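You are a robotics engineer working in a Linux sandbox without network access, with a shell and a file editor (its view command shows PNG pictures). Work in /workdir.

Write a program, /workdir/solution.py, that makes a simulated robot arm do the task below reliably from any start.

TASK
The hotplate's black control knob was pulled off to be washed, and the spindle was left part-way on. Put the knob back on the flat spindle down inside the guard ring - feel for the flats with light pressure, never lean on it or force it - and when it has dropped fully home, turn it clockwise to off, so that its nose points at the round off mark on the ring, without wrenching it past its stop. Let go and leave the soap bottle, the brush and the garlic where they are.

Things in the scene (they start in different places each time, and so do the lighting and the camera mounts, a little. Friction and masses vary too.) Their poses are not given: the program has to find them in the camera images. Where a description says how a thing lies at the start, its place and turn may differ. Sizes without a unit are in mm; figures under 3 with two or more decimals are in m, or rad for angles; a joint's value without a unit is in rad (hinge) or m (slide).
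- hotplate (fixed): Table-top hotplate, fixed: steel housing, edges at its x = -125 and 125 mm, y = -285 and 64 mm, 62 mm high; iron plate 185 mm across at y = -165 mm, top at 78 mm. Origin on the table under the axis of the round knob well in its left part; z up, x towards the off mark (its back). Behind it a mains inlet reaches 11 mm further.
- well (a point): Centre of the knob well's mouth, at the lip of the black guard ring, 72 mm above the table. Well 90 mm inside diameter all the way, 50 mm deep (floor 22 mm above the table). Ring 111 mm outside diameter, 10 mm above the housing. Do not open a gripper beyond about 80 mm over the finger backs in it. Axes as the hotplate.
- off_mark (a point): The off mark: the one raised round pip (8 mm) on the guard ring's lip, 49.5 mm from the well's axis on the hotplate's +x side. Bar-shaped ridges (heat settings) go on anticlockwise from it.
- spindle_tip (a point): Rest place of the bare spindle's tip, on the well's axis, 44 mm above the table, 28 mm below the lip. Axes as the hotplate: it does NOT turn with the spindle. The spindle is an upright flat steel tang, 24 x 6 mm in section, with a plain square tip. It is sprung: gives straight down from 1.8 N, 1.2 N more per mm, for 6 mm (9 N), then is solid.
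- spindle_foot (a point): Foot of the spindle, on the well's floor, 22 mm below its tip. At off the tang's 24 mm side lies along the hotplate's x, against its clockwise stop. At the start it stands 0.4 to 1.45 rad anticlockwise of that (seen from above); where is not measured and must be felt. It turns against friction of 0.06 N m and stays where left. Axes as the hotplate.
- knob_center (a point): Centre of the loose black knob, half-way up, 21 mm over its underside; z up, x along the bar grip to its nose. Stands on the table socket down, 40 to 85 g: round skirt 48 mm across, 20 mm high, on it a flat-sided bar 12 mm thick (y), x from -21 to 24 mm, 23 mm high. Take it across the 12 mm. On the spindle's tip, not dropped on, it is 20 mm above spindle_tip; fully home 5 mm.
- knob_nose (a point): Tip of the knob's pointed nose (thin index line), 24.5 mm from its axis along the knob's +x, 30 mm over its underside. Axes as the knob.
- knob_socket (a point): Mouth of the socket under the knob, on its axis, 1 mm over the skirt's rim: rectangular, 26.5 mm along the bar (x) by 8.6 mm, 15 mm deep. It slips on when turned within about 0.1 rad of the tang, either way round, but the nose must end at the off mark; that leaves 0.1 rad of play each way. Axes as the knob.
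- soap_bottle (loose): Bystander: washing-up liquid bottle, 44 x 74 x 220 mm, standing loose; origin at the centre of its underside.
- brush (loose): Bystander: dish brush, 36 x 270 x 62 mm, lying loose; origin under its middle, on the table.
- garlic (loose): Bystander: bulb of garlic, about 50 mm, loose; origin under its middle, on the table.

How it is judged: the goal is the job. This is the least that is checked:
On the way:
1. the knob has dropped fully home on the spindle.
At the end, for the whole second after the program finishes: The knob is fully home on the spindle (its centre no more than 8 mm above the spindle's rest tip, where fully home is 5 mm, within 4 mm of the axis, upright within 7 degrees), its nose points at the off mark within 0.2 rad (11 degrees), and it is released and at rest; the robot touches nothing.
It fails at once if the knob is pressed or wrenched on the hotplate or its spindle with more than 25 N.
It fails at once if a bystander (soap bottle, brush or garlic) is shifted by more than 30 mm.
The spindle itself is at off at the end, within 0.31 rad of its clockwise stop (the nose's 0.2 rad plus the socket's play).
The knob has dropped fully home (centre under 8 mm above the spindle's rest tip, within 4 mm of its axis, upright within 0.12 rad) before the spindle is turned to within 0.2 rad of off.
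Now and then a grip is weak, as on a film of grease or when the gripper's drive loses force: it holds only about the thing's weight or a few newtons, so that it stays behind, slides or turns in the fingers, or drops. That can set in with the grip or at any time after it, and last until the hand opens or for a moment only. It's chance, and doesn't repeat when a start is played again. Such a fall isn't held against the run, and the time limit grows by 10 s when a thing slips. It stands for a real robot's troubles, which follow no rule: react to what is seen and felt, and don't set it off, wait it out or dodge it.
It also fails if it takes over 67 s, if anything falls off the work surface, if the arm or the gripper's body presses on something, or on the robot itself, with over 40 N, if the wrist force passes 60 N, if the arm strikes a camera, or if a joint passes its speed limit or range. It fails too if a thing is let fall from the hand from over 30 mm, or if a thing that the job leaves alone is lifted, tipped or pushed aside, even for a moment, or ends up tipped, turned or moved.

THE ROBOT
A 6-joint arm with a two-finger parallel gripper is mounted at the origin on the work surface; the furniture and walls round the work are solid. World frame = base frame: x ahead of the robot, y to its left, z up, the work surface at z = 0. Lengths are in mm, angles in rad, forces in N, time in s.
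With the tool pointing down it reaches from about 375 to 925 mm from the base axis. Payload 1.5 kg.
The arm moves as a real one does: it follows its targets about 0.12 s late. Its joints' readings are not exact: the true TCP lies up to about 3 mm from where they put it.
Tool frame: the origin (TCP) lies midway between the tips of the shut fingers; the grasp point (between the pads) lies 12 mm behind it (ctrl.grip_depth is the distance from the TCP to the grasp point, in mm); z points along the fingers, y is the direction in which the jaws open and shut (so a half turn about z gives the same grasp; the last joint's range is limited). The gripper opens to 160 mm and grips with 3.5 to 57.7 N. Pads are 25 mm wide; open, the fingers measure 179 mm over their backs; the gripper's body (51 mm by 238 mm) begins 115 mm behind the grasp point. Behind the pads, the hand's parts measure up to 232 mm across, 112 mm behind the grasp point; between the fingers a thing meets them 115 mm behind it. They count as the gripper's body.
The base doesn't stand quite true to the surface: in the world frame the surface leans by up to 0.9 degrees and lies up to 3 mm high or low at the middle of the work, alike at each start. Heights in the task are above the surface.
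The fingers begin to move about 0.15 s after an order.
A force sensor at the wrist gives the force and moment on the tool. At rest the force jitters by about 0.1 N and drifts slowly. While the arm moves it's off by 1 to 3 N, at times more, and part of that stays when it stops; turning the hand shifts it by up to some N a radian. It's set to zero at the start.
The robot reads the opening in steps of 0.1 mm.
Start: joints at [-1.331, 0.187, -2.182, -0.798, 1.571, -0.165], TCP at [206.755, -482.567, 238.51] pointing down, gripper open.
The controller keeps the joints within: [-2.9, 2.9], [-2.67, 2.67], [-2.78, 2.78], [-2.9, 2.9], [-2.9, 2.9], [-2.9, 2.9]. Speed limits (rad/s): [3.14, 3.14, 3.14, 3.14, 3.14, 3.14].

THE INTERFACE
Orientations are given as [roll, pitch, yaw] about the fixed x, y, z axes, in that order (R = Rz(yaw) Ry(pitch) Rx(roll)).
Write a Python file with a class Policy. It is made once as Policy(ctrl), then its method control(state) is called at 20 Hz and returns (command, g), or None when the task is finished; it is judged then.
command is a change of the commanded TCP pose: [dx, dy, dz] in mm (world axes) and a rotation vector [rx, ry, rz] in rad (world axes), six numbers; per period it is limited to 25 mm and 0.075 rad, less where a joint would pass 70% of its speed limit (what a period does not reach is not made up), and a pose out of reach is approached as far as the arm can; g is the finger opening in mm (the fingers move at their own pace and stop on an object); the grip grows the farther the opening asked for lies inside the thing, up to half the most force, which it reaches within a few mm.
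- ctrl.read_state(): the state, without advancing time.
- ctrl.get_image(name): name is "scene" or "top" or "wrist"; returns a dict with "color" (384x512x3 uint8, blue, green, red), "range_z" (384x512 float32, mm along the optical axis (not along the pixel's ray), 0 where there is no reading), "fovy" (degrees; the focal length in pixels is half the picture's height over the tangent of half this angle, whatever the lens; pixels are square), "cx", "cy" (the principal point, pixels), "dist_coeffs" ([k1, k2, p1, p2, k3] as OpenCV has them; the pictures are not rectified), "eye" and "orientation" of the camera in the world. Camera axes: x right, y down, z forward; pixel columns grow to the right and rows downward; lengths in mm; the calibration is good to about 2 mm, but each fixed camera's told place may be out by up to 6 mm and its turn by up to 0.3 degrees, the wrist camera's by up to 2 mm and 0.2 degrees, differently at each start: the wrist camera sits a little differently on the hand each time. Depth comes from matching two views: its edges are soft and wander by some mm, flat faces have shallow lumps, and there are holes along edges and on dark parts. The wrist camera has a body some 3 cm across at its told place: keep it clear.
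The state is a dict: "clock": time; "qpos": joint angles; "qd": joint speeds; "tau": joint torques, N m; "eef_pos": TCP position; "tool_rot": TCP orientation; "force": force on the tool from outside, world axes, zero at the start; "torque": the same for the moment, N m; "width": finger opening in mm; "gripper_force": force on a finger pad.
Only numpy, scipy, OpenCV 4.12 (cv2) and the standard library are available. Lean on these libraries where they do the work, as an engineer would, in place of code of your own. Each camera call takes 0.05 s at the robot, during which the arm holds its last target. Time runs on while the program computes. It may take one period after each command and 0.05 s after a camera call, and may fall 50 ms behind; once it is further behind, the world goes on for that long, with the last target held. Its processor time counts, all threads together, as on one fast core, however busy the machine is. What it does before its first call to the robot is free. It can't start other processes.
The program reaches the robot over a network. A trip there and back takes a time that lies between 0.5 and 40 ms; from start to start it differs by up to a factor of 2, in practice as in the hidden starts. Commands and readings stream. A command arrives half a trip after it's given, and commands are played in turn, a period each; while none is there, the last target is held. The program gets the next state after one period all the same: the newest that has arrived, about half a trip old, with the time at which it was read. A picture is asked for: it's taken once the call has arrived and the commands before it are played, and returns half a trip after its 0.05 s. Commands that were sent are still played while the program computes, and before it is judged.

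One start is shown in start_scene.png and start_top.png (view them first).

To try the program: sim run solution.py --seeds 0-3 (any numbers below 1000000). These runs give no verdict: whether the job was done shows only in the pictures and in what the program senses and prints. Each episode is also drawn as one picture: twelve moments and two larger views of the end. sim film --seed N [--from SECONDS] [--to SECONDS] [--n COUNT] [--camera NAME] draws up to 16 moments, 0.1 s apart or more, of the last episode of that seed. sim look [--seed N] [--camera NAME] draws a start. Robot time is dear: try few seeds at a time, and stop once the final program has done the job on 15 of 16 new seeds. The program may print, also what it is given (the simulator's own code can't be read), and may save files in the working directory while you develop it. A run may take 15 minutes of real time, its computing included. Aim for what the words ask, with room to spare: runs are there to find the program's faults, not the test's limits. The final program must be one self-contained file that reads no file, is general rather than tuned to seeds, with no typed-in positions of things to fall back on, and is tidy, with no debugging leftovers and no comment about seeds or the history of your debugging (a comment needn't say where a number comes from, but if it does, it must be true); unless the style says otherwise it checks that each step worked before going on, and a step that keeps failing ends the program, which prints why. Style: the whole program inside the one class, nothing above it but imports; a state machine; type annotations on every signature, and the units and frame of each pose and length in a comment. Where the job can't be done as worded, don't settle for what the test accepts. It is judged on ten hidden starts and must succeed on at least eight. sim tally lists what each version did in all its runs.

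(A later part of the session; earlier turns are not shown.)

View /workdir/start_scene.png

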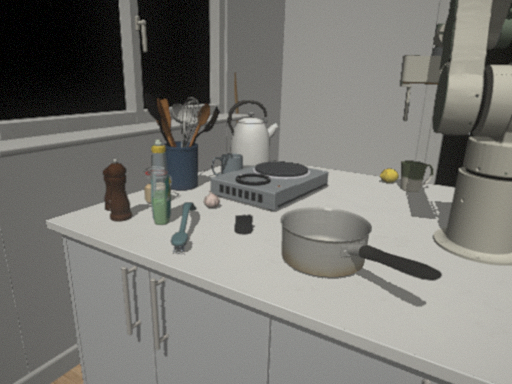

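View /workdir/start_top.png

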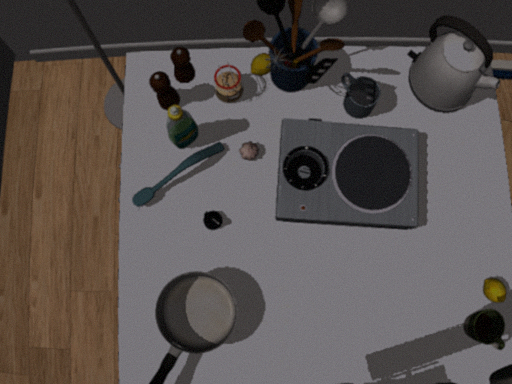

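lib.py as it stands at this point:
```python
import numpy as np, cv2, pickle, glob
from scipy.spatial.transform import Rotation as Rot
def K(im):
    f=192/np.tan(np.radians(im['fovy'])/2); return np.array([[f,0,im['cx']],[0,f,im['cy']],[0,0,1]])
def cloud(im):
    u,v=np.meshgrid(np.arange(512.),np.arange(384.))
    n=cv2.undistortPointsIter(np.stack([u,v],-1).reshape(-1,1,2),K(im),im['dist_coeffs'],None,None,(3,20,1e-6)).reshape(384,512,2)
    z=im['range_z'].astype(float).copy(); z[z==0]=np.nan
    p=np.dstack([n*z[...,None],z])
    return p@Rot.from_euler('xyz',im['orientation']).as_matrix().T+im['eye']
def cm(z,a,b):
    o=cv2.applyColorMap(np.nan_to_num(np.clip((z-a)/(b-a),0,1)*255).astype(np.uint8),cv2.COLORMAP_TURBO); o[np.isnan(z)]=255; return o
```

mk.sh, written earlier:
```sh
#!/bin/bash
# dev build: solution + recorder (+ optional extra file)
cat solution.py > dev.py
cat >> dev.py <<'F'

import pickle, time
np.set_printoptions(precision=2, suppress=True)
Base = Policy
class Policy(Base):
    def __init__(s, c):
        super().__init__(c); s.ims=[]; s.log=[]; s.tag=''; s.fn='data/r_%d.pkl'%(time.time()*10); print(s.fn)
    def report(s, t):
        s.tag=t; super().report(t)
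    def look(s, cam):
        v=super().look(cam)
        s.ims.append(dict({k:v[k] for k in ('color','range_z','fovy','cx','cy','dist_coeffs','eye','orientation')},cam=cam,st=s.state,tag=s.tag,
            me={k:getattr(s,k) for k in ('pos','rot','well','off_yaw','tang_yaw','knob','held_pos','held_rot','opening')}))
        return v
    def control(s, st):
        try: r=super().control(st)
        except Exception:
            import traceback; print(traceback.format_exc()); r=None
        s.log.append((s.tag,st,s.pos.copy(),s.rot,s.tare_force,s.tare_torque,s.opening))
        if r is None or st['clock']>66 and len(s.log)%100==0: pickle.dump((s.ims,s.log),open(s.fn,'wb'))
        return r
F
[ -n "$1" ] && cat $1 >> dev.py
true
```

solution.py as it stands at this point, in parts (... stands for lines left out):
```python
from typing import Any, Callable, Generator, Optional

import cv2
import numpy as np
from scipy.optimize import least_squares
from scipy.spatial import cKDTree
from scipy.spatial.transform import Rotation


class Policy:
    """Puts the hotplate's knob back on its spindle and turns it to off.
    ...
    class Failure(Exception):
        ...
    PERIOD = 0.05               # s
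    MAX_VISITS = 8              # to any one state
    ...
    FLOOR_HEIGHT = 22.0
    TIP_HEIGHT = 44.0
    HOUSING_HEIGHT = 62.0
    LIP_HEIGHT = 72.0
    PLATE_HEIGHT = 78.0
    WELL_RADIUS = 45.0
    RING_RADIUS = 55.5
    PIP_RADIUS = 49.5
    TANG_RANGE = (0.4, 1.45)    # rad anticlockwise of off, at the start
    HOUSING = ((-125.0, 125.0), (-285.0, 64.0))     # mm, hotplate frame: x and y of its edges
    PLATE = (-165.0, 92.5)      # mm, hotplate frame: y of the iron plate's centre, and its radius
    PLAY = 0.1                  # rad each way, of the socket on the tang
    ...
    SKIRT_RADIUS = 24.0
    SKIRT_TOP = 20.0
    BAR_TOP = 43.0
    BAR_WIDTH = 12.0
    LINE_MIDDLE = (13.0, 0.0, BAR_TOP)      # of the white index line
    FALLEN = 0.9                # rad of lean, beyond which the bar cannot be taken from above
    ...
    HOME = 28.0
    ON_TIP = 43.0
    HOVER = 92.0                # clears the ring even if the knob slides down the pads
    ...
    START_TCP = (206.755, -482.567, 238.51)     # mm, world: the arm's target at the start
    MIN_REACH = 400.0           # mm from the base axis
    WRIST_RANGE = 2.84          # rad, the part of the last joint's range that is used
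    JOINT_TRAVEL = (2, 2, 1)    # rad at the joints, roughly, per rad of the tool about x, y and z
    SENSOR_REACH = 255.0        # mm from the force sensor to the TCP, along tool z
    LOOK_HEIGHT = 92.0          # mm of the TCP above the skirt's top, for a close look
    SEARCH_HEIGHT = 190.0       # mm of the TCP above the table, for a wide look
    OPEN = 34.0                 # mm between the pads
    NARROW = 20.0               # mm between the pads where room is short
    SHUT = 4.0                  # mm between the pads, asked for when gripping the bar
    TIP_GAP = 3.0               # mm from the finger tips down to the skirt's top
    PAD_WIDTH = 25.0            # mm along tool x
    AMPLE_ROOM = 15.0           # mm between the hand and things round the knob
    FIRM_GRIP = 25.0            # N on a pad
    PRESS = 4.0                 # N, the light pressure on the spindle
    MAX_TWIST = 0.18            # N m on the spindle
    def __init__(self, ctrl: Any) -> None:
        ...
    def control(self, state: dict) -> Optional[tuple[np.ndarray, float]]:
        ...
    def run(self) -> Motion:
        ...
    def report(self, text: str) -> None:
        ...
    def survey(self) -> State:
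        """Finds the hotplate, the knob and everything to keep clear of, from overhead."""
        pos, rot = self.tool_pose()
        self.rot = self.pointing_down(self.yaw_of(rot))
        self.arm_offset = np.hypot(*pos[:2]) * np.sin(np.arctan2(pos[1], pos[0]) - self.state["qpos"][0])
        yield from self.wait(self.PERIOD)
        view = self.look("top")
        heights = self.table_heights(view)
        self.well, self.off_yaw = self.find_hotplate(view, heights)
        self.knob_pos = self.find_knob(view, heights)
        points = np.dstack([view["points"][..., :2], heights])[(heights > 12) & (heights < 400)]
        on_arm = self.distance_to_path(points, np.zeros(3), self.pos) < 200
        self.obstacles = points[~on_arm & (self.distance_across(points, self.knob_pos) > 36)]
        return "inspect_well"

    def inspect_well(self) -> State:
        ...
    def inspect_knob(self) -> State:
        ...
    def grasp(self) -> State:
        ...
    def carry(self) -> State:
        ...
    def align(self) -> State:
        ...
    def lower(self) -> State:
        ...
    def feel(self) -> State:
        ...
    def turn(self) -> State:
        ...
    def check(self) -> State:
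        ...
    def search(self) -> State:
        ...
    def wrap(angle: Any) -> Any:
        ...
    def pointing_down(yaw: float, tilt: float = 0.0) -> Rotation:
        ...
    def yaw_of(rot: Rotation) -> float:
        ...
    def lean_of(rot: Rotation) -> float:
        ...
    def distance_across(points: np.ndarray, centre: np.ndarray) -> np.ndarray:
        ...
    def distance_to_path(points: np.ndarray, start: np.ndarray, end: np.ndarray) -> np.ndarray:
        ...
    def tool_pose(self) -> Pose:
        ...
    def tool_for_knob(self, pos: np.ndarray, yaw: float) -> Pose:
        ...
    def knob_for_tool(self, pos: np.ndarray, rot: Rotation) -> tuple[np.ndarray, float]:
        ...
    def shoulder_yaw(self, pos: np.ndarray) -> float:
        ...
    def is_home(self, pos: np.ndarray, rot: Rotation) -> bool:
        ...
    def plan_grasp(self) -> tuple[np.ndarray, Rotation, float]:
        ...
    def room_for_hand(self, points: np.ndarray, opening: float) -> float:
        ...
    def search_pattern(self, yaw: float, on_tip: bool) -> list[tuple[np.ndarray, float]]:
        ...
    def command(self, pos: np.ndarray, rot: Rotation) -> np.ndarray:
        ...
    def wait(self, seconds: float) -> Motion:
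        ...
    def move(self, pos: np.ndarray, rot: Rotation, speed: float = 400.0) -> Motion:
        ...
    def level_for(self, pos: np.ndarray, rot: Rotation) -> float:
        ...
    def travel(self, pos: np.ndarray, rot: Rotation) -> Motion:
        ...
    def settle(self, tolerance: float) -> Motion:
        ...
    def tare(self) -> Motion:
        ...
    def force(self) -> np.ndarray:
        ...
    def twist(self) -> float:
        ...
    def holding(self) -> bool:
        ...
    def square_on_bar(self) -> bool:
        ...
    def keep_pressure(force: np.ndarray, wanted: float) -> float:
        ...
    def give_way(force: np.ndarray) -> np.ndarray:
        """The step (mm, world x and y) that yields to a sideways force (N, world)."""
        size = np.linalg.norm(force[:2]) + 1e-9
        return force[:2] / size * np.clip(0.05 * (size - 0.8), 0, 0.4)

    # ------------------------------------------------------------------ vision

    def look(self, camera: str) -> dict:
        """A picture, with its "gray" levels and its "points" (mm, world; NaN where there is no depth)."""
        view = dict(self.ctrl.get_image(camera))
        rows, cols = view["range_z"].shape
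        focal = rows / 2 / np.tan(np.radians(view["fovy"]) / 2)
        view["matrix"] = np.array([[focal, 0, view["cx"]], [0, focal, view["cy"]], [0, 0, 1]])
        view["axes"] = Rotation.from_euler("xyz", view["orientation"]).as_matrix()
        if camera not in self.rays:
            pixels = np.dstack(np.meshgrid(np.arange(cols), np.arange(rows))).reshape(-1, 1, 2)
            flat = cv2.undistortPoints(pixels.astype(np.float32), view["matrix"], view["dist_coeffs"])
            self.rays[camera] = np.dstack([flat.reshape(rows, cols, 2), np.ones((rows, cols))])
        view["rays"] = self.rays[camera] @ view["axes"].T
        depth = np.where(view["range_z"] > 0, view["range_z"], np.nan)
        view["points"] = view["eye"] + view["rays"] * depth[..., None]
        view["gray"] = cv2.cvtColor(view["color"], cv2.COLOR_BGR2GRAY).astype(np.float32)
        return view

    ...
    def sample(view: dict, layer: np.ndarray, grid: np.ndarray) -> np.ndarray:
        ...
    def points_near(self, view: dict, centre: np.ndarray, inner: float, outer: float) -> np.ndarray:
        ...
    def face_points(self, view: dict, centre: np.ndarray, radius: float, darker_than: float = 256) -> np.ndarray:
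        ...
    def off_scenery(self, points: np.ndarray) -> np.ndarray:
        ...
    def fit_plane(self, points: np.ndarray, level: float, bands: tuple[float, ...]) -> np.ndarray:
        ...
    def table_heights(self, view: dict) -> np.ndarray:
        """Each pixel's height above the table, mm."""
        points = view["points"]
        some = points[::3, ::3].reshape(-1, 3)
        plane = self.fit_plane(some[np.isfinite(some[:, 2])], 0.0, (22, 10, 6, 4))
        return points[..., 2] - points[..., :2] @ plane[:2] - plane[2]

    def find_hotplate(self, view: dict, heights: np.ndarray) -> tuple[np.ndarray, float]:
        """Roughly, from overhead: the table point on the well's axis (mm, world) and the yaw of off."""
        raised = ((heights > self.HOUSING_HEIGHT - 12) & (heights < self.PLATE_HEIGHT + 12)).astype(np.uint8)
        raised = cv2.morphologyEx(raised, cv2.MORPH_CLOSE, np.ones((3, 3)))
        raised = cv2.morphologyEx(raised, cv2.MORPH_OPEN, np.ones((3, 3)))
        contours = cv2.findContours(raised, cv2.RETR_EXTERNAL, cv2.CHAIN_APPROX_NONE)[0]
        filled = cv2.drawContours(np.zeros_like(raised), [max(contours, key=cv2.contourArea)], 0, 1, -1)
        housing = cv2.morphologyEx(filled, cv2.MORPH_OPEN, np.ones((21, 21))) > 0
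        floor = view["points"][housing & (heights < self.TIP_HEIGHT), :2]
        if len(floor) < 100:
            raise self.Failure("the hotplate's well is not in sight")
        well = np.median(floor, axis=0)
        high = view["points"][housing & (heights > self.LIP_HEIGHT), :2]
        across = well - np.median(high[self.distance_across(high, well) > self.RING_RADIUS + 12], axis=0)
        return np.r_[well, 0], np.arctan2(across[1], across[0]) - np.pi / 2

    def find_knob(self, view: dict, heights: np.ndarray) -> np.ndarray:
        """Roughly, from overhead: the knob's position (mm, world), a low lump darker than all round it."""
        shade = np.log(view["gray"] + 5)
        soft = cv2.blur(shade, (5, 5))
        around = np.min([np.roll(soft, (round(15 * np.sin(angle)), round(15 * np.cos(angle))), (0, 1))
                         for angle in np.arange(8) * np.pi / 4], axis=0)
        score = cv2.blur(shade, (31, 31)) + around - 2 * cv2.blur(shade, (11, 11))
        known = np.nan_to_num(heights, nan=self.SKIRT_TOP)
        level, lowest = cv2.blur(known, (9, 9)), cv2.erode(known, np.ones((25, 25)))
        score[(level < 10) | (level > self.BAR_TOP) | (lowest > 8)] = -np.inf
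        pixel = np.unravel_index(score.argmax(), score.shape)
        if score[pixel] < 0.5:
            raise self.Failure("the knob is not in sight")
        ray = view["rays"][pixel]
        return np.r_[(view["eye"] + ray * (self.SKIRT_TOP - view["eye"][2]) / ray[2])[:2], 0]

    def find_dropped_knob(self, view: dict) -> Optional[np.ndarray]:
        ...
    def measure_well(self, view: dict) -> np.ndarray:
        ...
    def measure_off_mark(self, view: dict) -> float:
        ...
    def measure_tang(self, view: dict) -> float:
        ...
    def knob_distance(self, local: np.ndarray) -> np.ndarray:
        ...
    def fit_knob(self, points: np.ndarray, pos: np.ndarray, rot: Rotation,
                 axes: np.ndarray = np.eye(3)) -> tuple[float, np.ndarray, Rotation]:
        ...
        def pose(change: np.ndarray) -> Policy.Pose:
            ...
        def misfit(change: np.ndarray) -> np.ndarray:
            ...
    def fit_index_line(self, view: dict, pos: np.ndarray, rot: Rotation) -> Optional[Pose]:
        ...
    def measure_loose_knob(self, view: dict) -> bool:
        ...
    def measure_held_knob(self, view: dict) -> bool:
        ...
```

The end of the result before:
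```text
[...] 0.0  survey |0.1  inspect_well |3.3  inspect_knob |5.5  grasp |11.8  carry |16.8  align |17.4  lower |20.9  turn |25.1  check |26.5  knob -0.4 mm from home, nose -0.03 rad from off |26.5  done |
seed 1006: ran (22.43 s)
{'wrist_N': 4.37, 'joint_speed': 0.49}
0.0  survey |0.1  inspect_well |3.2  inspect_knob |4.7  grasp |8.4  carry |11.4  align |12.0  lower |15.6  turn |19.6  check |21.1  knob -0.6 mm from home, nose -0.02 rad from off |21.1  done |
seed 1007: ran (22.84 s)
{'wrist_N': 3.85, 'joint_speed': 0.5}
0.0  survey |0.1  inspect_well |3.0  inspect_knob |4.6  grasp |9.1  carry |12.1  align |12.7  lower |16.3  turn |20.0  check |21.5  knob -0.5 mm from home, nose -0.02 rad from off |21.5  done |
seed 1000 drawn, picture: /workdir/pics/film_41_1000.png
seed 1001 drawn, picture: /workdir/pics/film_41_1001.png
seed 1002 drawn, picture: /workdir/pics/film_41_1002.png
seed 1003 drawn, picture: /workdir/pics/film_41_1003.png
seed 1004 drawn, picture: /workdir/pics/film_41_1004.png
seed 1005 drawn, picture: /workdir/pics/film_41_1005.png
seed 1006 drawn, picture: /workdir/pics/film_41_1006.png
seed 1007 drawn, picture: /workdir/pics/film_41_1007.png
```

```bash
cd /workdir; sim run solution.py --seeds 1008-1015 > f2.txt; awk '/^seed.*ran|^seed.*fail/{print} /peaks/{print $(NF-3),$(NF-2),$(NF-1),$NF} /^ +[0-9.]+ s /{ $2=""; printf "%s |",$0; if($0~/done|gave up/) print ""} /Error|Trace/{print}' f2.txt; grep -c '^seed' f2.txt
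python3 -c "
import cv2,numpy as np,glob
I=[]
for s in range(1000,1016):
    a=cv2.imread(sorted(glob.glob('pics/film_*_%d.png'%s))[-1]); w=a[775:1075,120:420]; t=cv2.resize(a[690:1050,720:1080],(300,300))
    I.append(cv2.putText(cv2.convertScaleAbs(np.hstack([w,t]),alpha=1.2),str(s),(5,25),0,.8,(0,0,255),2))
I=[cv2.resize(i,(500,250),interpolation=cv2.INTER_AREA) for i in I]
cv2.imwrite('m.png',np.vstack([np.hstack(I[i:i+4]) for i in range(0,16,4)]))"; sim tally
```

View /workdir/m.png

```text
seed 1008: ran (26.07 s)
{'wrist_N': 4.88, 'joint_speed': 0.49}
0.0  survey |0.1  inspect_well |3.5  inspect_knob |5.0  grasp |9.7  the grip is not firm |10.8  carry |14.8  align |15.4  lower |18.9  turn |23.2  check |24.7  knob -0.5 mm from home, nose +0.00 rad from off |24.7  done |
seed 1009: ran (1.42 s)
{'wrist_N': 0.04, 'joint_speed': 0.0}
0.0  survey |0.1  gave up in survey: the hotplate's well is not in sight |
seed 1010: ran (26.32 s)
{'wrist_N': 4.85, 'joint_speed': 0.48}
0.0  survey |0.1  inspect_well |3.5  inspect_knob |5.3  grasp |10.8  carry |15.2  align |15.8  lower |19.4  turn |23.5  check |25.0  knob -0.5 mm from home, nose -0.02 rad from off |25.0  done |
seed 1011: ran (19.92 s)
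{'wrist_N': 3.28, 'joint_speed': 0.34}
0.0  survey |0.1  inspect_well |3.0  inspect_knob |4.3  grasp |7.7  carry |10.2  align |10.8  lower |14.3  turn |17.1  check |18.6  knob -0.6 mm from home, nose -0.01 rad from off |18.6  done |
seed 1012: ran (26.32 s)
{'wrist_N': 5.67, 'joint_speed': 0.48}
0.0  survey |0.1  inspect_well |3.4  inspect_knob |5.2  grasp |11.1  carry |15.8  align |16.4  lower |20.0  turn |23.5  check |25.0  knob -0.6 mm from home, nose +0.01 rad from off |25.0  done |
seed 1013: ran (28.43 s)
{'wrist_N': 5.15, 'joint_speed': 0.48}
0.0  survey |0.1  inspect_well |3.2  inspect_knob |5.2  grasp |12.0  carry |17.6  align |18.2  lower |21.7  turn |25.6  check |27.1  knob -0.8 mm from home, nose +0.01 rad from off |27.1  done |
seed 1014: ran (22.57 s)
{'wrist_N': 3.5, 'joint_speed': 0.51}
0.0  survey |0.1  inspect_well |3.5  inspect_knob |5.2  grasp |9.3  carry |12.1  align |12.7  lower |16.3  turn |19.7  check |21.2  knob -0.6 mm from home, nose -0.01 rad from off |21.2  done |
seed 1015: ran (25.63 s)
{'wrist_N': 3.33, 'joint_speed': 0.47}
0.0  survey |0.1  inspect_well |3.6  inspect_knob |5.5  grasp |11.7  carry |16.1  align |16.7  lower |20.2  turn |22.8  check |24.3  knob -0.6 mm from home, nose -0.01 rad from off |24.3  done |
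16
versions 1-7: 15 runs
version 8, inj.py: 1 runs, on seeds 8; peak wrist force 6 N, highest fall 34 mm, largest shift of a thing to be left alone 0 mm
version 9, dev.py: 8 runs, on seeds 10-17; peak wrist force 5 N, highest fall 0 mm, largest shift of a thing to be left alone 0 mm
version 10, inj.py: 1 runs, on seeds 18; peak wrist force 6 N, highest fall 0 mm, largest shift of a thing to be left alone 0 mm
version 11, inj.py: 1 runs, on seeds 19; peak wrist force 6 N, highest fall 0 mm, largest shift of a thing to be left alone 0 mm
version 12, inj.py: 1 runs, on seeds 3; peak wrist force 3 N, highest fall 0 mm, largest shift of a thing to be left alone 0 mm
version 13, inj.py: 1 runs, on seeds 20; peak wrist force 2 N, highest fall 45 mm, largest shift of a thing to be left alone 0 mm
version 14, inj.py: 1 runs, on seeds 20; peak wrist force 6 N, highest fall 45 mm, largest shift of a thing to be left alone 0 mm
version 15, inj.py: 1 runs, on seeds 21; peak wrist force 6 N, highest fall 31 mm, largest shift of a thing to be left alone 0 mm
version 16, inj.py: 1 runs, on seeds 22; peak wrist force 5 N, highest fall 2 mm, largest shift of a thing to be left alone 0 mm
version 17, inj.py: 1 runs, on seeds 23; peak wrist force 4 N, highest fall 0 mm, largest shift of a thing to be left alone 0 mm
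version 18, inj.py: 1 runs, on seeds 9; peak wrist force 5 N, highest fall 0 mm, largest shift of a thing to be left alone 0 mm
version 19, solution.py as it stands: 16 runs, on seeds 1000-1015; peak wrist force 6 N, highest fall 0 mm, largest shift of a thing to be left alone 0 mm
```

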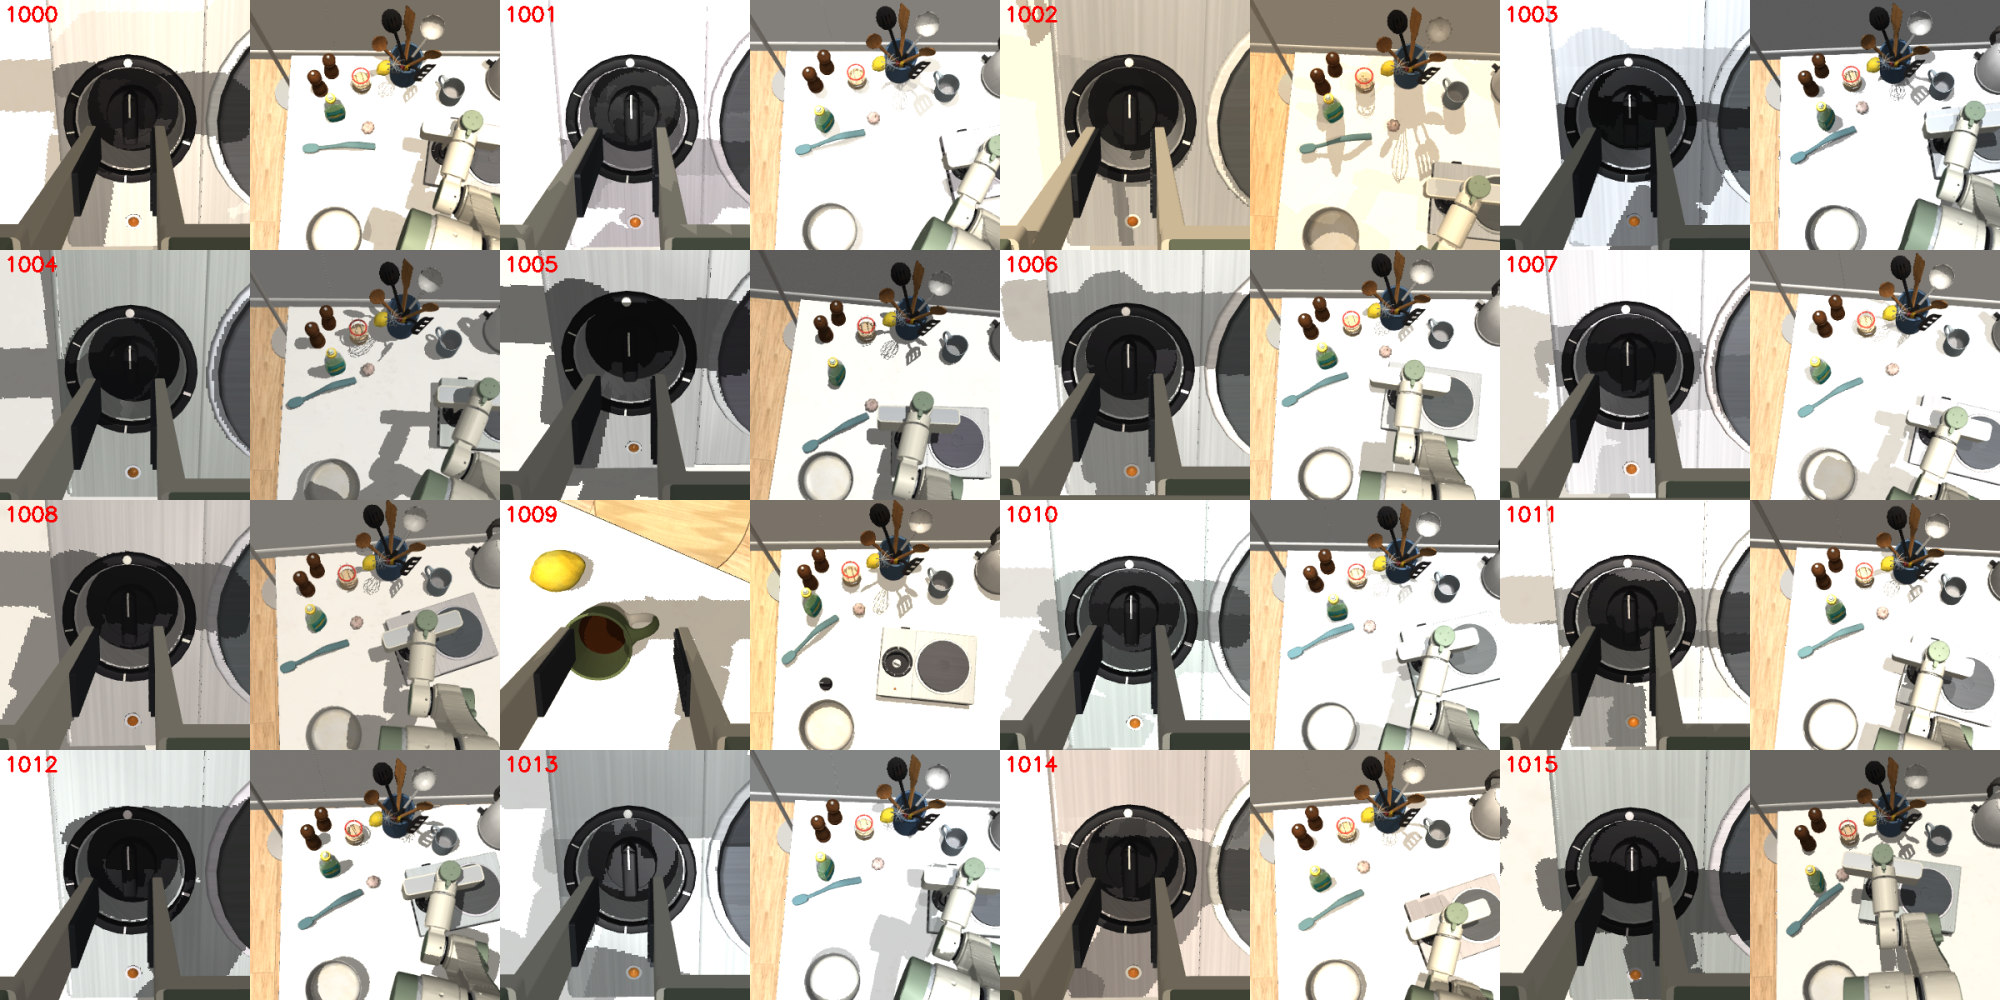

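```bash
cd /workdir; ./mk.sh; sim run dev.py --seeds 1009 | tail -8; python3 - <<'E'
from lib import *
import os
f=max(glob.glob('data/r_*'),key=os.path.getmtime); im=pickle.load(open(f,'rb'))[0][0]
cv2.imwrite('m.png',cv2.resize(np.hstack([im['color'][100:300,230:480],cm(cloud(im)[...,2],-10,100)[100:300,230:480]]),None,fx=3,fy=3,interpolation=0))
E
```

View /workdir/m.png

```text
seed 1009: ran (1.42 s)
  peaks (forces smoothed over 0.04 s; joint_speed as a share of its limit): {'wrist_N': 0.04, 'joint_speed': 0.0}
  printed:
    data/r_15983_2857.pkl
      0.0 s  survey
      0.1 s  gave up in survey: the hotplate's well is not in sight
seed 1009 drawn, picture: /workdir/pics/film_50_1009.png
1 run
```

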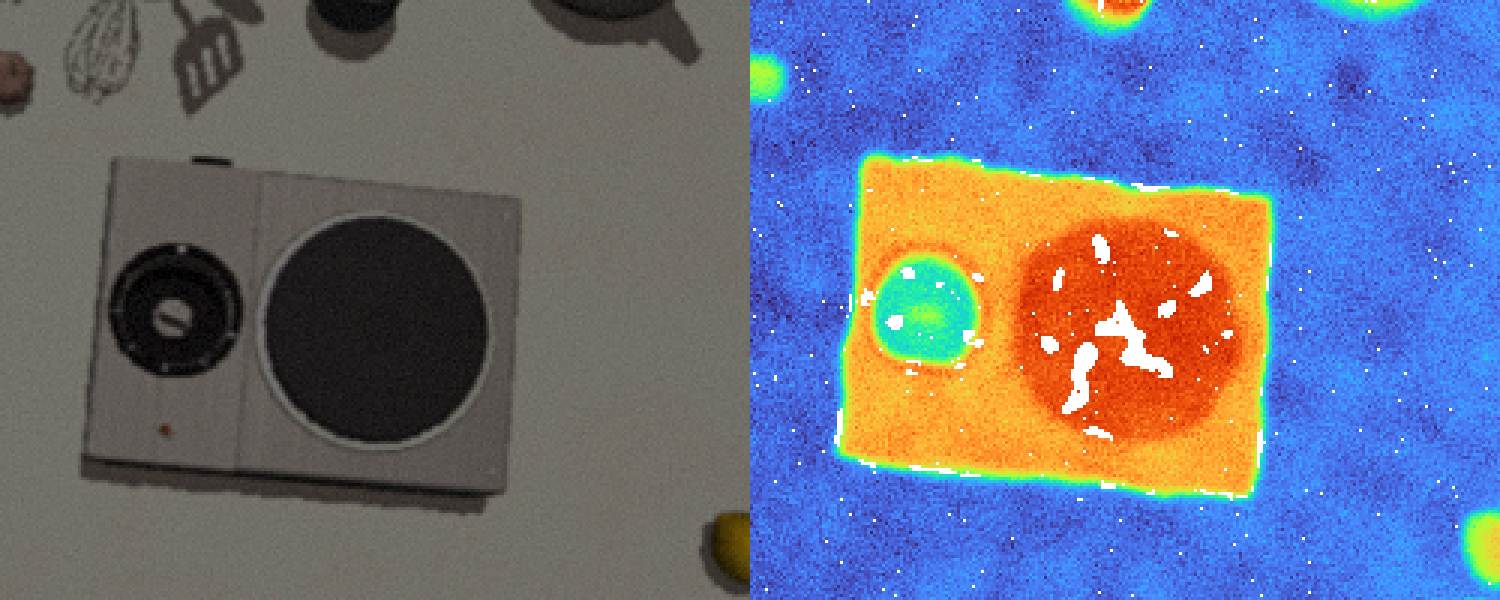

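```bash
cd /workdir; cp solution.py old_solution.py; python3 - <<'E'
s=open('solution.py').read()
a=s.index("        raised = cv2.morphologyEx(raised, cv2.MORPH_OPEN, np.ones((3, 3)))"); b=s.index("        high = view[")
s=s[:a]+'''        raised = cv2.morphologyEx(raised, cv2.MORPH_OPEN, np.ones((9, 9)))
        contours = cv2.findContours(raised, cv2.RETR_EXTERNAL, cv2.CHAIN_APPROX_NONE)[0]
        if not contours:
            raise self.Failure("the hotplate is not in sight")
        # The hull takes in the well even where the thin rim beside it has no depth.
        hull = cv2.convexHull(max(contours, key=cv2.contourArea))
        housing = cv2.fillConvexPoly(np.zeros_like(raised), hull, 1) > 0
        sunk = housing & (heights > self.FLOOR_HEIGHT - 10) & (heights < self.TIP_HEIGHT)
        density = cv2.blur(sunk.astype(np.float32), (25, 25)) * sunk
        if density.max() < 0.3:
            raise self.Failure("the hotplate's well is not in sight")
        well = np.median(view["points"][density > 0.6 * density.max(), :2], axis=0)
'''+s[b:]
open('solution.py','w').write(s)
E
cat > t6.py <<'E'
from lib import *
from solution import Policy
np.set_printoptions(precision=1,suppress=True)
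class C:
    def get_image(s,n): return s.im
rng=np.random.default_rng(0)
for f in sorted(glob.glob('data/r_*')):
    ims,l=pickle.load(open(f,'rb')); c=C(); p=Policy(c); c.im=ims[0]; v=p.look('top'); h=p.table_heights(v)
    w,y=p.find_hotplate(v,h); me=ims[2]['me'] if len(ims)>2 else dict(well=w,off_yaw=y); k=p.find_knob(v,h)
    worst=[0,0,0]
    for t in range(8):   # extra depth holes on the dark parts
        n=cv2.GaussianBlur(rng.normal(size=h.shape),(0,0),2); hole=(n>np.percentile(n,72))&(v['gray']<0.4*np.median(v['gray']))
        v2=dict(v,points=np.where(hole[...,None],np.nan,v['points'])); h2=np.where(hole,np.nan,h)
        w2,y2=p.find_hotplate(v2,h2); k2=p.find_knob(v2,h2)
        worst=np.maximum(worst,[np.linalg.norm((w2-me['well'])[:2]),100*abs(y2-me['off_yaw']),np.linalg.norm(k2-k)])
    print(f[5:],(w-me['well'])[:2],round(y-me['off_yaw'],3),worst)
E
python3 t6.py
```

```text
r_14739_49ea.pkl [ 7.8 -2.6] -0.075 [10.4  9.1  0. ]
r_14777_469e.pkl [  0.2 -12.2] 0.017 [ 13.8   5.7 604.9]
r_14842_b2db.pkl [ 9.8 -2.6] -0.068 [16.7 12.4  0. ]
r_14890_18eb.pkl [ 0.2 -1.4] -0.005 [7. 3. 0.]
r_15044_63c8.pkl [-0.3 -1.3] -0.067 [13.4 14.6  0. ]
r_15044_b643.pkl [9.2 4.5] -0.06 [ 12.5   7.3 400.9]
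r_15044_e4cf.pkl [ 8.3 -4.7] -0.057 [ 17.5  12.4 566.2]
r_15045_1323.pkl [3.9 4.6] -0.029 [10.6  4.8  0. ]
r_15079_6f7d.pkl [-1.1 15.3] -0.052 [20.7  8.   0. ]
r_15079_db79.pkl [6.6 0.5] -0.041 [6.1 3.7 0. ]
r_15081_e147.pkl [ 6.7 -8.9] -0.052 [17.6 13.8  0. ]
Traceback (most recent call last):
  File "/workdir/t6.py", line 14, in <module>
    w2,y2=p.find_hotplate(v2,h2); k2=p.find_knob(v2,h2)
          ~~~~~~~~~~~~~~~^^^^^^^
  File "/workdir/solution.py", line 633, in find_hotplate
    raise self.Failure("the hotplate's well is not in sight")
solution.Policy.Failure: the hotplate's well is not in sight
```

```bash
cd /workdir; python3 - <<'E'
s=open('solution.py').read()
def rep(a,b):
    global s
    assert s.count(a)==1,a
    s=s.replace(a,b)
rep('''        view["rays"] = self.rays[camera] @ view["axes"].T
''','''        if fill_holes:
            holes = view["range_z"] == 0
            nearest = distance_transform_edt(holes, return_distances=False, return_indices=True)
            view["range_z"] = view["range_z"][tuple(nearest)]
        view["rays"] = self.rays[camera] @ view["axes"].T
''')
rep("def look(self, camera: str) -> dict:","def look(self, camera: str, fill_holes: bool = False) -> dict:")
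rep('''        """A picture, with its "gray" levels and its "points" (mm, world; NaN where there is no depth)."""''',
'''        """A picture, with its "gray" levels and its "points" (mm, world).

        A pixel with no depth gives NaN or, if holes are filled, takes the nearest depth there is.
        """''')
rep("from scipy.optimize","from scipy.ndimage import distance_transform_edt\nfrom scipy.optimize")
rep('self.look("top")','self.look("top", fill_holes=True)')
rep('''        some = points[::3, ::3].reshape(-1, 3)
        plane = self.fit_plane(some[np.isfinite(some[:, 2])], 0.0, (22, 10, 6, 4))
''','''        plane = self.fit_plane(points[::3, ::3].reshape(-1, 3), 0.0, (22, 10, 6, 4))
''')
rep('''        known = np.nan_to_num(heights, nan=self.SKIRT_TOP)
        level, lowest = cv2.blur(known, (9, 9)), cv2.erode(known, np.ones((25, 25)))
        score[(level < 10) | (level > self.BAR_TOP) | (lowest > 8)] = -np.inf
''','''        highest, lowest = cv2.dilate(heights, np.ones((15, 15))), cv2.erode(heights, np.ones((29, 29)))
        score[(highest < 12) | (highest > self.BAR_TOP + 12) | (abs(lowest) > 15)] = -np.inf
''')
open('solution.py','w').write(s)
m=open('mk.sh').read()
m=m.replace("def look(s, cam):\n        v=super().look(cam)","def look(s, cam, **k):\n        v=super().look(cam, **k)")
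open('mk.sh','w').write(m)
E
cat > t6.py <<'E'
from lib import *
import solution, old_solution
np.set_printoptions(precision=1,suppress=True)
class C:
    def get_image(s,n): return s.im
rng=np.random.default_rng(0)
for f in sorted(glob.glob('data/r_1[45]*')):
    ims,l=pickle.load(open(f,'rb')); c=C(); p=solution.Policy(c); c.im=ims[0]
    v=p.look('top'); k0=old_solution.Policy(c).find_knob(v,old_solution.Policy(c).table_heights(v))
    v=p.look('top',True); h=p.table_heights(v)
    w,y=p.find_hotplate(v,h); me=ims[2]['me'] if len(ims)>2 else dict(well=w,off_yaw=y); k=p.find_knob(v,h)
    worst=[0,0,0]
    for t in range(8):   # extra depth holes on the dark parts
        n=cv2.GaussianBlur(rng.normal(size=h.shape),(0,0),2); hole=(n>np.percentile(n,72))&(v['gray']<0.4*np.median(v['gray']))
        c.im=dict(ims[0],range_z=np.where(hole,0,ims[0]['range_z'])); v2=p.look('top',True); h2=p.table_heights(v2)
        w2,y2=p.find_hotplate(v2,h2); k2=p.find_knob(v2,h2)
        worst=np.maximum(worst,[np.linalg.norm((w2-me['well'])[:2]),100*abs(y2-me['off_yaw']),np.linalg.norm(k2-k)])
    e=0
    if len(ims)>2:
        c.im=ims[1]; v=p.look('wrist')
        for a in range(6):
            p.well=me['well']*[1,1,0]+[20*np.cos(a),20*np.sin(a),0]; e=max(e,np.linalg.norm(p.measure_well(v)-me['well']))
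    print(f[5:],(w-me['well'])[:2],round(y-me['off_yaw'],3),(k-k0)[:2],worst,'refine from 20mm',round(e,2))
E
python3 t6.py
```

```text
r_14739_49ea.pkl [ 4.3 -4.8] -0.052 [0. 0.] [7.  5.7 0. ] refine from 20mm 0.14
r_14777_469e.pkl [ 4.5 -5.5] -0.012 [0. 0.] [7.8 1.4 0. ] refine from 20mm 0.17
r_14842_b2db.pkl [ 9.  -2.8] -0.045 [0. 0.] [10.8  5.3  0. ] refine from 20mm 0.21
r_14890_18eb.pkl [ 4.1 -3.6] -0.028 [0. 0.] [5.2 2.6 0. ] refine from 20mm 0.14
r_15044_63c8.pkl [ 1.4 -3.4] -0.063 [0. 0.] [4.5 7.2 0. ] refine from 20mm 0.16
r_15044_b643.pkl [ 8.5 -0.5] -0.061 [0. 0.] [8.9 6.4 0. ] refine from 20mm 0.11
r_15044_e4cf.pkl [ 6.3 -3.8] -0.044 [0. 0.] [8.4 5.1 0. ] refine from 20mm 0.16
r_15045_1323.pkl [4.6 2.5] -0.036 [0. 0.] [5.9 4.1 0. ] refine from 20mm 0.16
r_15079_6f7d.pkl [2.5 9.3] -0.037 [0. 0.] [10.3  4.3  0. ] refine from 20mm 0.16
r_15079_db79.pkl [ 7.1 -0.9] -0.047 [0. 0.] [7.3 4.8 0. ] refine from 20mm 0.24
r_15081_e147.pkl [  5.1 -10.8] -0.044 [0. 0.] [13.8  5.3  0. ] refine from 20mm 0.2
r_15083_a800.pkl [ 2. -4.] -0.06 [0. 0.] [5.5 7.2 0. ] refine from 20mm 0.17
r_15159_96c5.pkl [10.9  1.3] -0.056 [0. 0.] [12.   6.4  0. ] refine from 20mm 0.19
r_15212_7f6a.pkl [9.  5.9] -0.059 [0. 0.] [12.9  6.7  0. ] refine from 20mm 2.72
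r_15258_9491.pkl [ 4.9 -9.5] -0.029 [0. 0.] [10.8  3.2  0. ] refine from 20mm 0.16
r_15298_b3c2.pkl [  3.8 -12.6] -0.03 [0. 0.] [13.9  3.2  0. ] refine from 20mm 0.22
r_15386_2bda.pkl [  3.8 -12.6] -0.03 [0. 0.] [14.1  3.2  0. ] refine from 20mm 0.22
r_15447_5f4b.pkl [9.7 2.6] -0.036 [0. 0.] [10.7  4.1  0. ] refine from 20mm 0.19
r_15504_96a3.pkl [-0.2 -2.1] -0.03 [0. 0.] [2.4 3.5 0. ] refine from 20mm 0.09
r_15572_aabe.pkl [ 5.8 -9.2] -0.037 [0. 0.] [11.9  4.7  0. ] refine from 20mm 0.24
r_15686_9d2d.pkl [ 9.9 -1.9] -0.038 [0. 0.] [10.4  4.4  0. ] refine from 20mm 0.07
r_15983_2857.pkl [0. 0.] 0.0 [0. 0.] [1.3 0.8 0. ] refine from 20mm 0
```

```bash
cd /workdir; show(){ awk '/^seed/&&!/drawn/{printf "%s ",$0} /peaks/{print $(NF-3),$(NF-2),$(NF-1),$NF} /^ +[0-9.]+ s /{ $2=""; printf "%s |",$0; if($0~/done|gave up/) print ""} /Error|Trace/{print}' $1; }; sim run solution.py --seeds 1009 > f3.txt; show f3.txt; sim run solution.py --seeds 2000-2007 > f4.txt; show f4.txt
```

```text
seed 1009: ran (21.77 s) {'wrist_N': 4.59, 'joint_speed': 0.38}
0.0  survey |0.1  inspect_well |3.1  inspect_knob |4.6  grasp |8.3  carry |10.8  align |11.4  lower |15.0  turn |19.0  check |20.4  knob -0.6 mm from home, nose +0.00 rad from off |20.4  done |
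seed 2000: ran (22.08 s) {'wrist_N': 4.11, 'joint_speed': 0.39}
0.0  survey |0.1  inspect_well |3.3  inspect_knob |5.0  grasp |9.0  carry |11.4  align |12.0  lower |15.6  turn |19.3  check |20.7  knob -0.5 mm from home, nose -0.01 rad from off |20.7  done |
seed 2001: ran (25.77 s) {'wrist_N': 5.19, 'joint_speed': 0.48}
0.0  survey |0.1  inspect_well |3.5  inspect_knob |5.1  grasp |11.2  carry |15.4  align |16.1  lower |19.6  turn |23.0  check |24.4  knob -0.6 mm from home, nose +0.01 rad from off |24.4  done |
seed 2002: ran (27.57 s) {'wrist_N': 3.73, 'joint_speed': 0.49}
0.0  survey |0.1  inspect_well |3.0  inspect_knob |5.0  grasp |11.5  carry |16.8  align |17.4  lower |21.0  turn |24.8  check |26.2  knob -0.6 mm from home, nose -0.02 rad from off |26.2  done |
seed 2003: ran (21.98 s) {'wrist_N': 5.16, 'joint_speed': 0.29}
0.0  survey |0.1  inspect_well |3.5  inspect_knob |5.0  grasp |8.4  carry |10.7  align |11.3  lower |14.9  turn |19.1  check |20.6  knob -0.7 mm from home, nose +0.00 rad from off |20.6  done |
seed 2004: ran (22.28 s) {'wrist_N': 4.64, 'joint_speed': 0.4}
0.0  survey |0.1  inspect_well |3.3  inspect_knob |5.4  grasp |8.9  carry |11.8  align |12.4  lower |16.0  turn |19.5  check |20.9  knob -0.5 mm from home, nose -0.01 rad from off |20.9  done |
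seed 2005: ran (22.82 s) {'wrist_N': 3.51, 'joint_speed': 0.5}
0.0  survey |0.1  inspect_well |3.5  inspect_knob |5.3  grasp |10.1  carry |13.2  align |13.8  lower |17.3  turn |20.0  check |21.5  knob -0.4 mm from home, nose -0.02 rad from off |21.5  done |
seed 2006: ran (21.18 s) {'wrist_N': 3.87, 'joint_speed': 0.25}
0.0  survey |0.1  inspect_well |3.1  inspect_knob |5.2  grasp |8.2  carry |11.0  align |11.6  lower |15.2  turn |18.4  check |19.8  knob -0.5 mm from home, nose +0.00 rad from off |19.8  done |
seed 2007: ran (24.12 s) {'wrist_N': 4.59, 'joint_speed': 0.41}
0.0  survey |0.1  inspect_well |3.3  inspect_knob |5.1  grasp |10.3  carry |14.1  align |14.7  lower |18.1  turn |21.3  check |22.8  knob -0.6 mm from home, nose -0.02 rad from off |22.8  done |
```

```bash
cd /workdir; show(){ awk '/^seed/&&!/drawn/{printf "%s ",$0} /peaks/{print $(NF-3),$(NF-2),$(NF-1),$NF} /^ +[0-9.]+ s /{ $2=""; printf "%s |",$0; if($0~/done|gave up/) print ""} /Error|Trace/{print}' $1; }; sim run solution.py --seeds 2008-2015 > f5.txt; show f5.txt; sim tally | tail -3; grep -n -i -e print -e seed solution.py
python3 -c "
import cv2,numpy as np,glob
I=[]
for s in range(2000,2016):
    a=cv2.imread(sorted(glob.glob('pics/film_*_%d.png'%s))[-1]); w=a[775:1075,120:420]; t=cv2.resize(a[690:1050,720:1080],(300,300))
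    I.append(cv2.putText(np.hstack([w,t]),str(s),(5,25),0,.8,(0,0,255),2))
I=[cv2.resize(i,(500,250),interpolation=cv2.INTER_AREA) for i in I]
cv2.imwrite('m.png',np.vstack([np.hstack(I[i:i+4]) for i in range(0,16,4)]))"
```

View /workdir/m.png

```text
seed 2008: ran (24.47 s) {'wrist_N': 5.43, 'joint_speed': 0.46}
0.0  survey |0.1  inspect_well |3.5  inspect_knob |5.0  grasp |10.7  carry |14.6  align |15.2  lower |18.7  turn |21.7  check |23.1  knob -0.5 mm from home, nose -0.01 rad from off |23.1  done |
seed 2009: ran (25.38 s) {'wrist_N': 5.33, 'joint_speed': 0.44}
0.0  survey |0.1  inspect_well |3.4  inspect_knob |4.7  grasp |10.9  carry |15.2  align |15.9  lower |19.4  turn |22.5  check |24.0  knob -0.7 mm from home, nose +0.00 rad from off |24.0  done |
seed 2010: ran (24.52 s) {'wrist_N': 4.41, 'joint_speed': 0.41}
0.0  survey |0.1  inspect_well |3.1  inspect_knob |5.2  grasp |10.3  carry |13.4  align |14.0  lower |17.5  turn |21.7  check |23.2  knob -0.5 mm from home, nose -0.01 rad from off |23.2  done |
seed 2011: ran (23.58 s) {'wrist_N': 4.41, 'joint_speed': 0.4}
0.0  survey |0.1  inspect_well |3.1  inspect_knob |4.7  grasp |9.0  the grip is not firm |10.1  carry |12.8  align |13.4  lower |17.0  turn |20.7  check |22.2  knob -0.6 mm from home, nose -0.02 rad from off |22.2  done |
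seed 2012: ran (27.38 s) {'wrist_N': 4.67, 'joint_speed': 0.55}
0.0  survey |0.1  inspect_well |3.1  inspect_knob |5.4  grasp |11.5  carry |16.2  align |16.9  lower |20.4  turn |24.5  check |26.0  knob -0.6 mm from home, nose -0.01 rad from off |26.0  done |
seed 2013: ran (24.22 s) {'wrist_N': 4.75, 'joint_speed': 0.39}
0.0  survey |0.1  inspect_well |3.4  inspect_knob |5.3  grasp |9.4  the grip is not firm |10.5  carry |13.2  align |13.8  lower |17.3  turn |21.4  check |22.9  knob -0.5 mm from home, nose -0.02 rad from off |22.9  done |
seed 2014: ran (24.02 s) {'wrist_N': 4.13, 'joint_speed': 0.4}
0.0  survey |0.1  inspect_well |3.1  inspect_knob |5.0  grasp |10.2  carry |13.1  align |13.7  lower |17.3  turn |21.2  check |22.7  knob -0.4 mm from home, nose -0.02 rad from off |22.7  done |
seed 2015: ran (22.27 s) {'wrist_N': 4.46, 'joint_speed': 0.4}
0.0  survey |0.1  inspect_well |3.5  inspect_knob |5.1  grasp |9.2  carry |12.3  align |12.9  lower |16.5  turn |19.4  check |20.9  knob -0.4 mm from home, nose -0.02 rad from off |20.9  done |
version 19, solution.py: 16 runs, on seeds 1000-1015; peak wrist force 6 N, highest fall 0 mm, largest shift of a thing to be left alone 0 mm
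version 20, dev.py: 1 runs, on seeds 1009; peak wrist force 0 N, highest fall 0 mm, largest shift of a thing to be left alone 0 mm
version 21, solution.py as it stands: 17 runs, on seeds 1009,2000-2015; peak wrist force 5 N, highest fall 0 mm, largest shift of a thing to be left alone 0 mm
131:        print(f"{self.state['clock']:5.1f} s  {text}")
```

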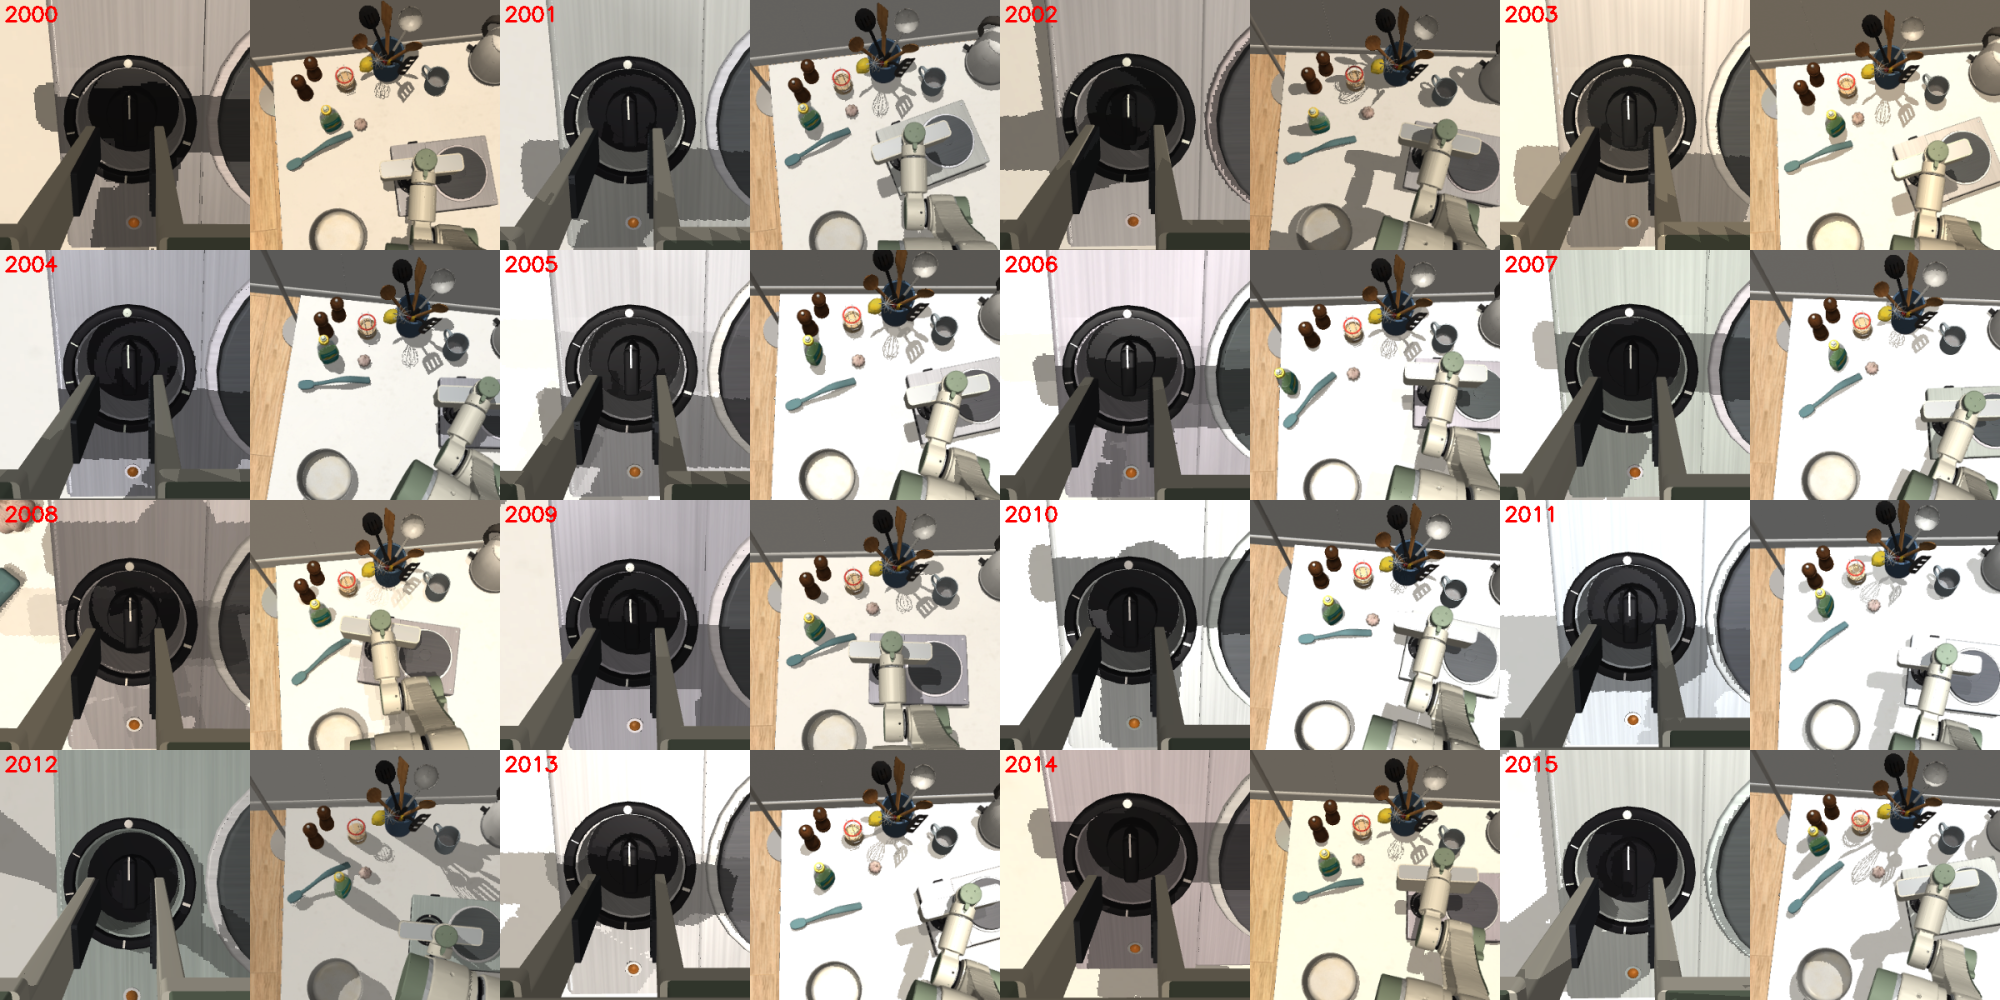

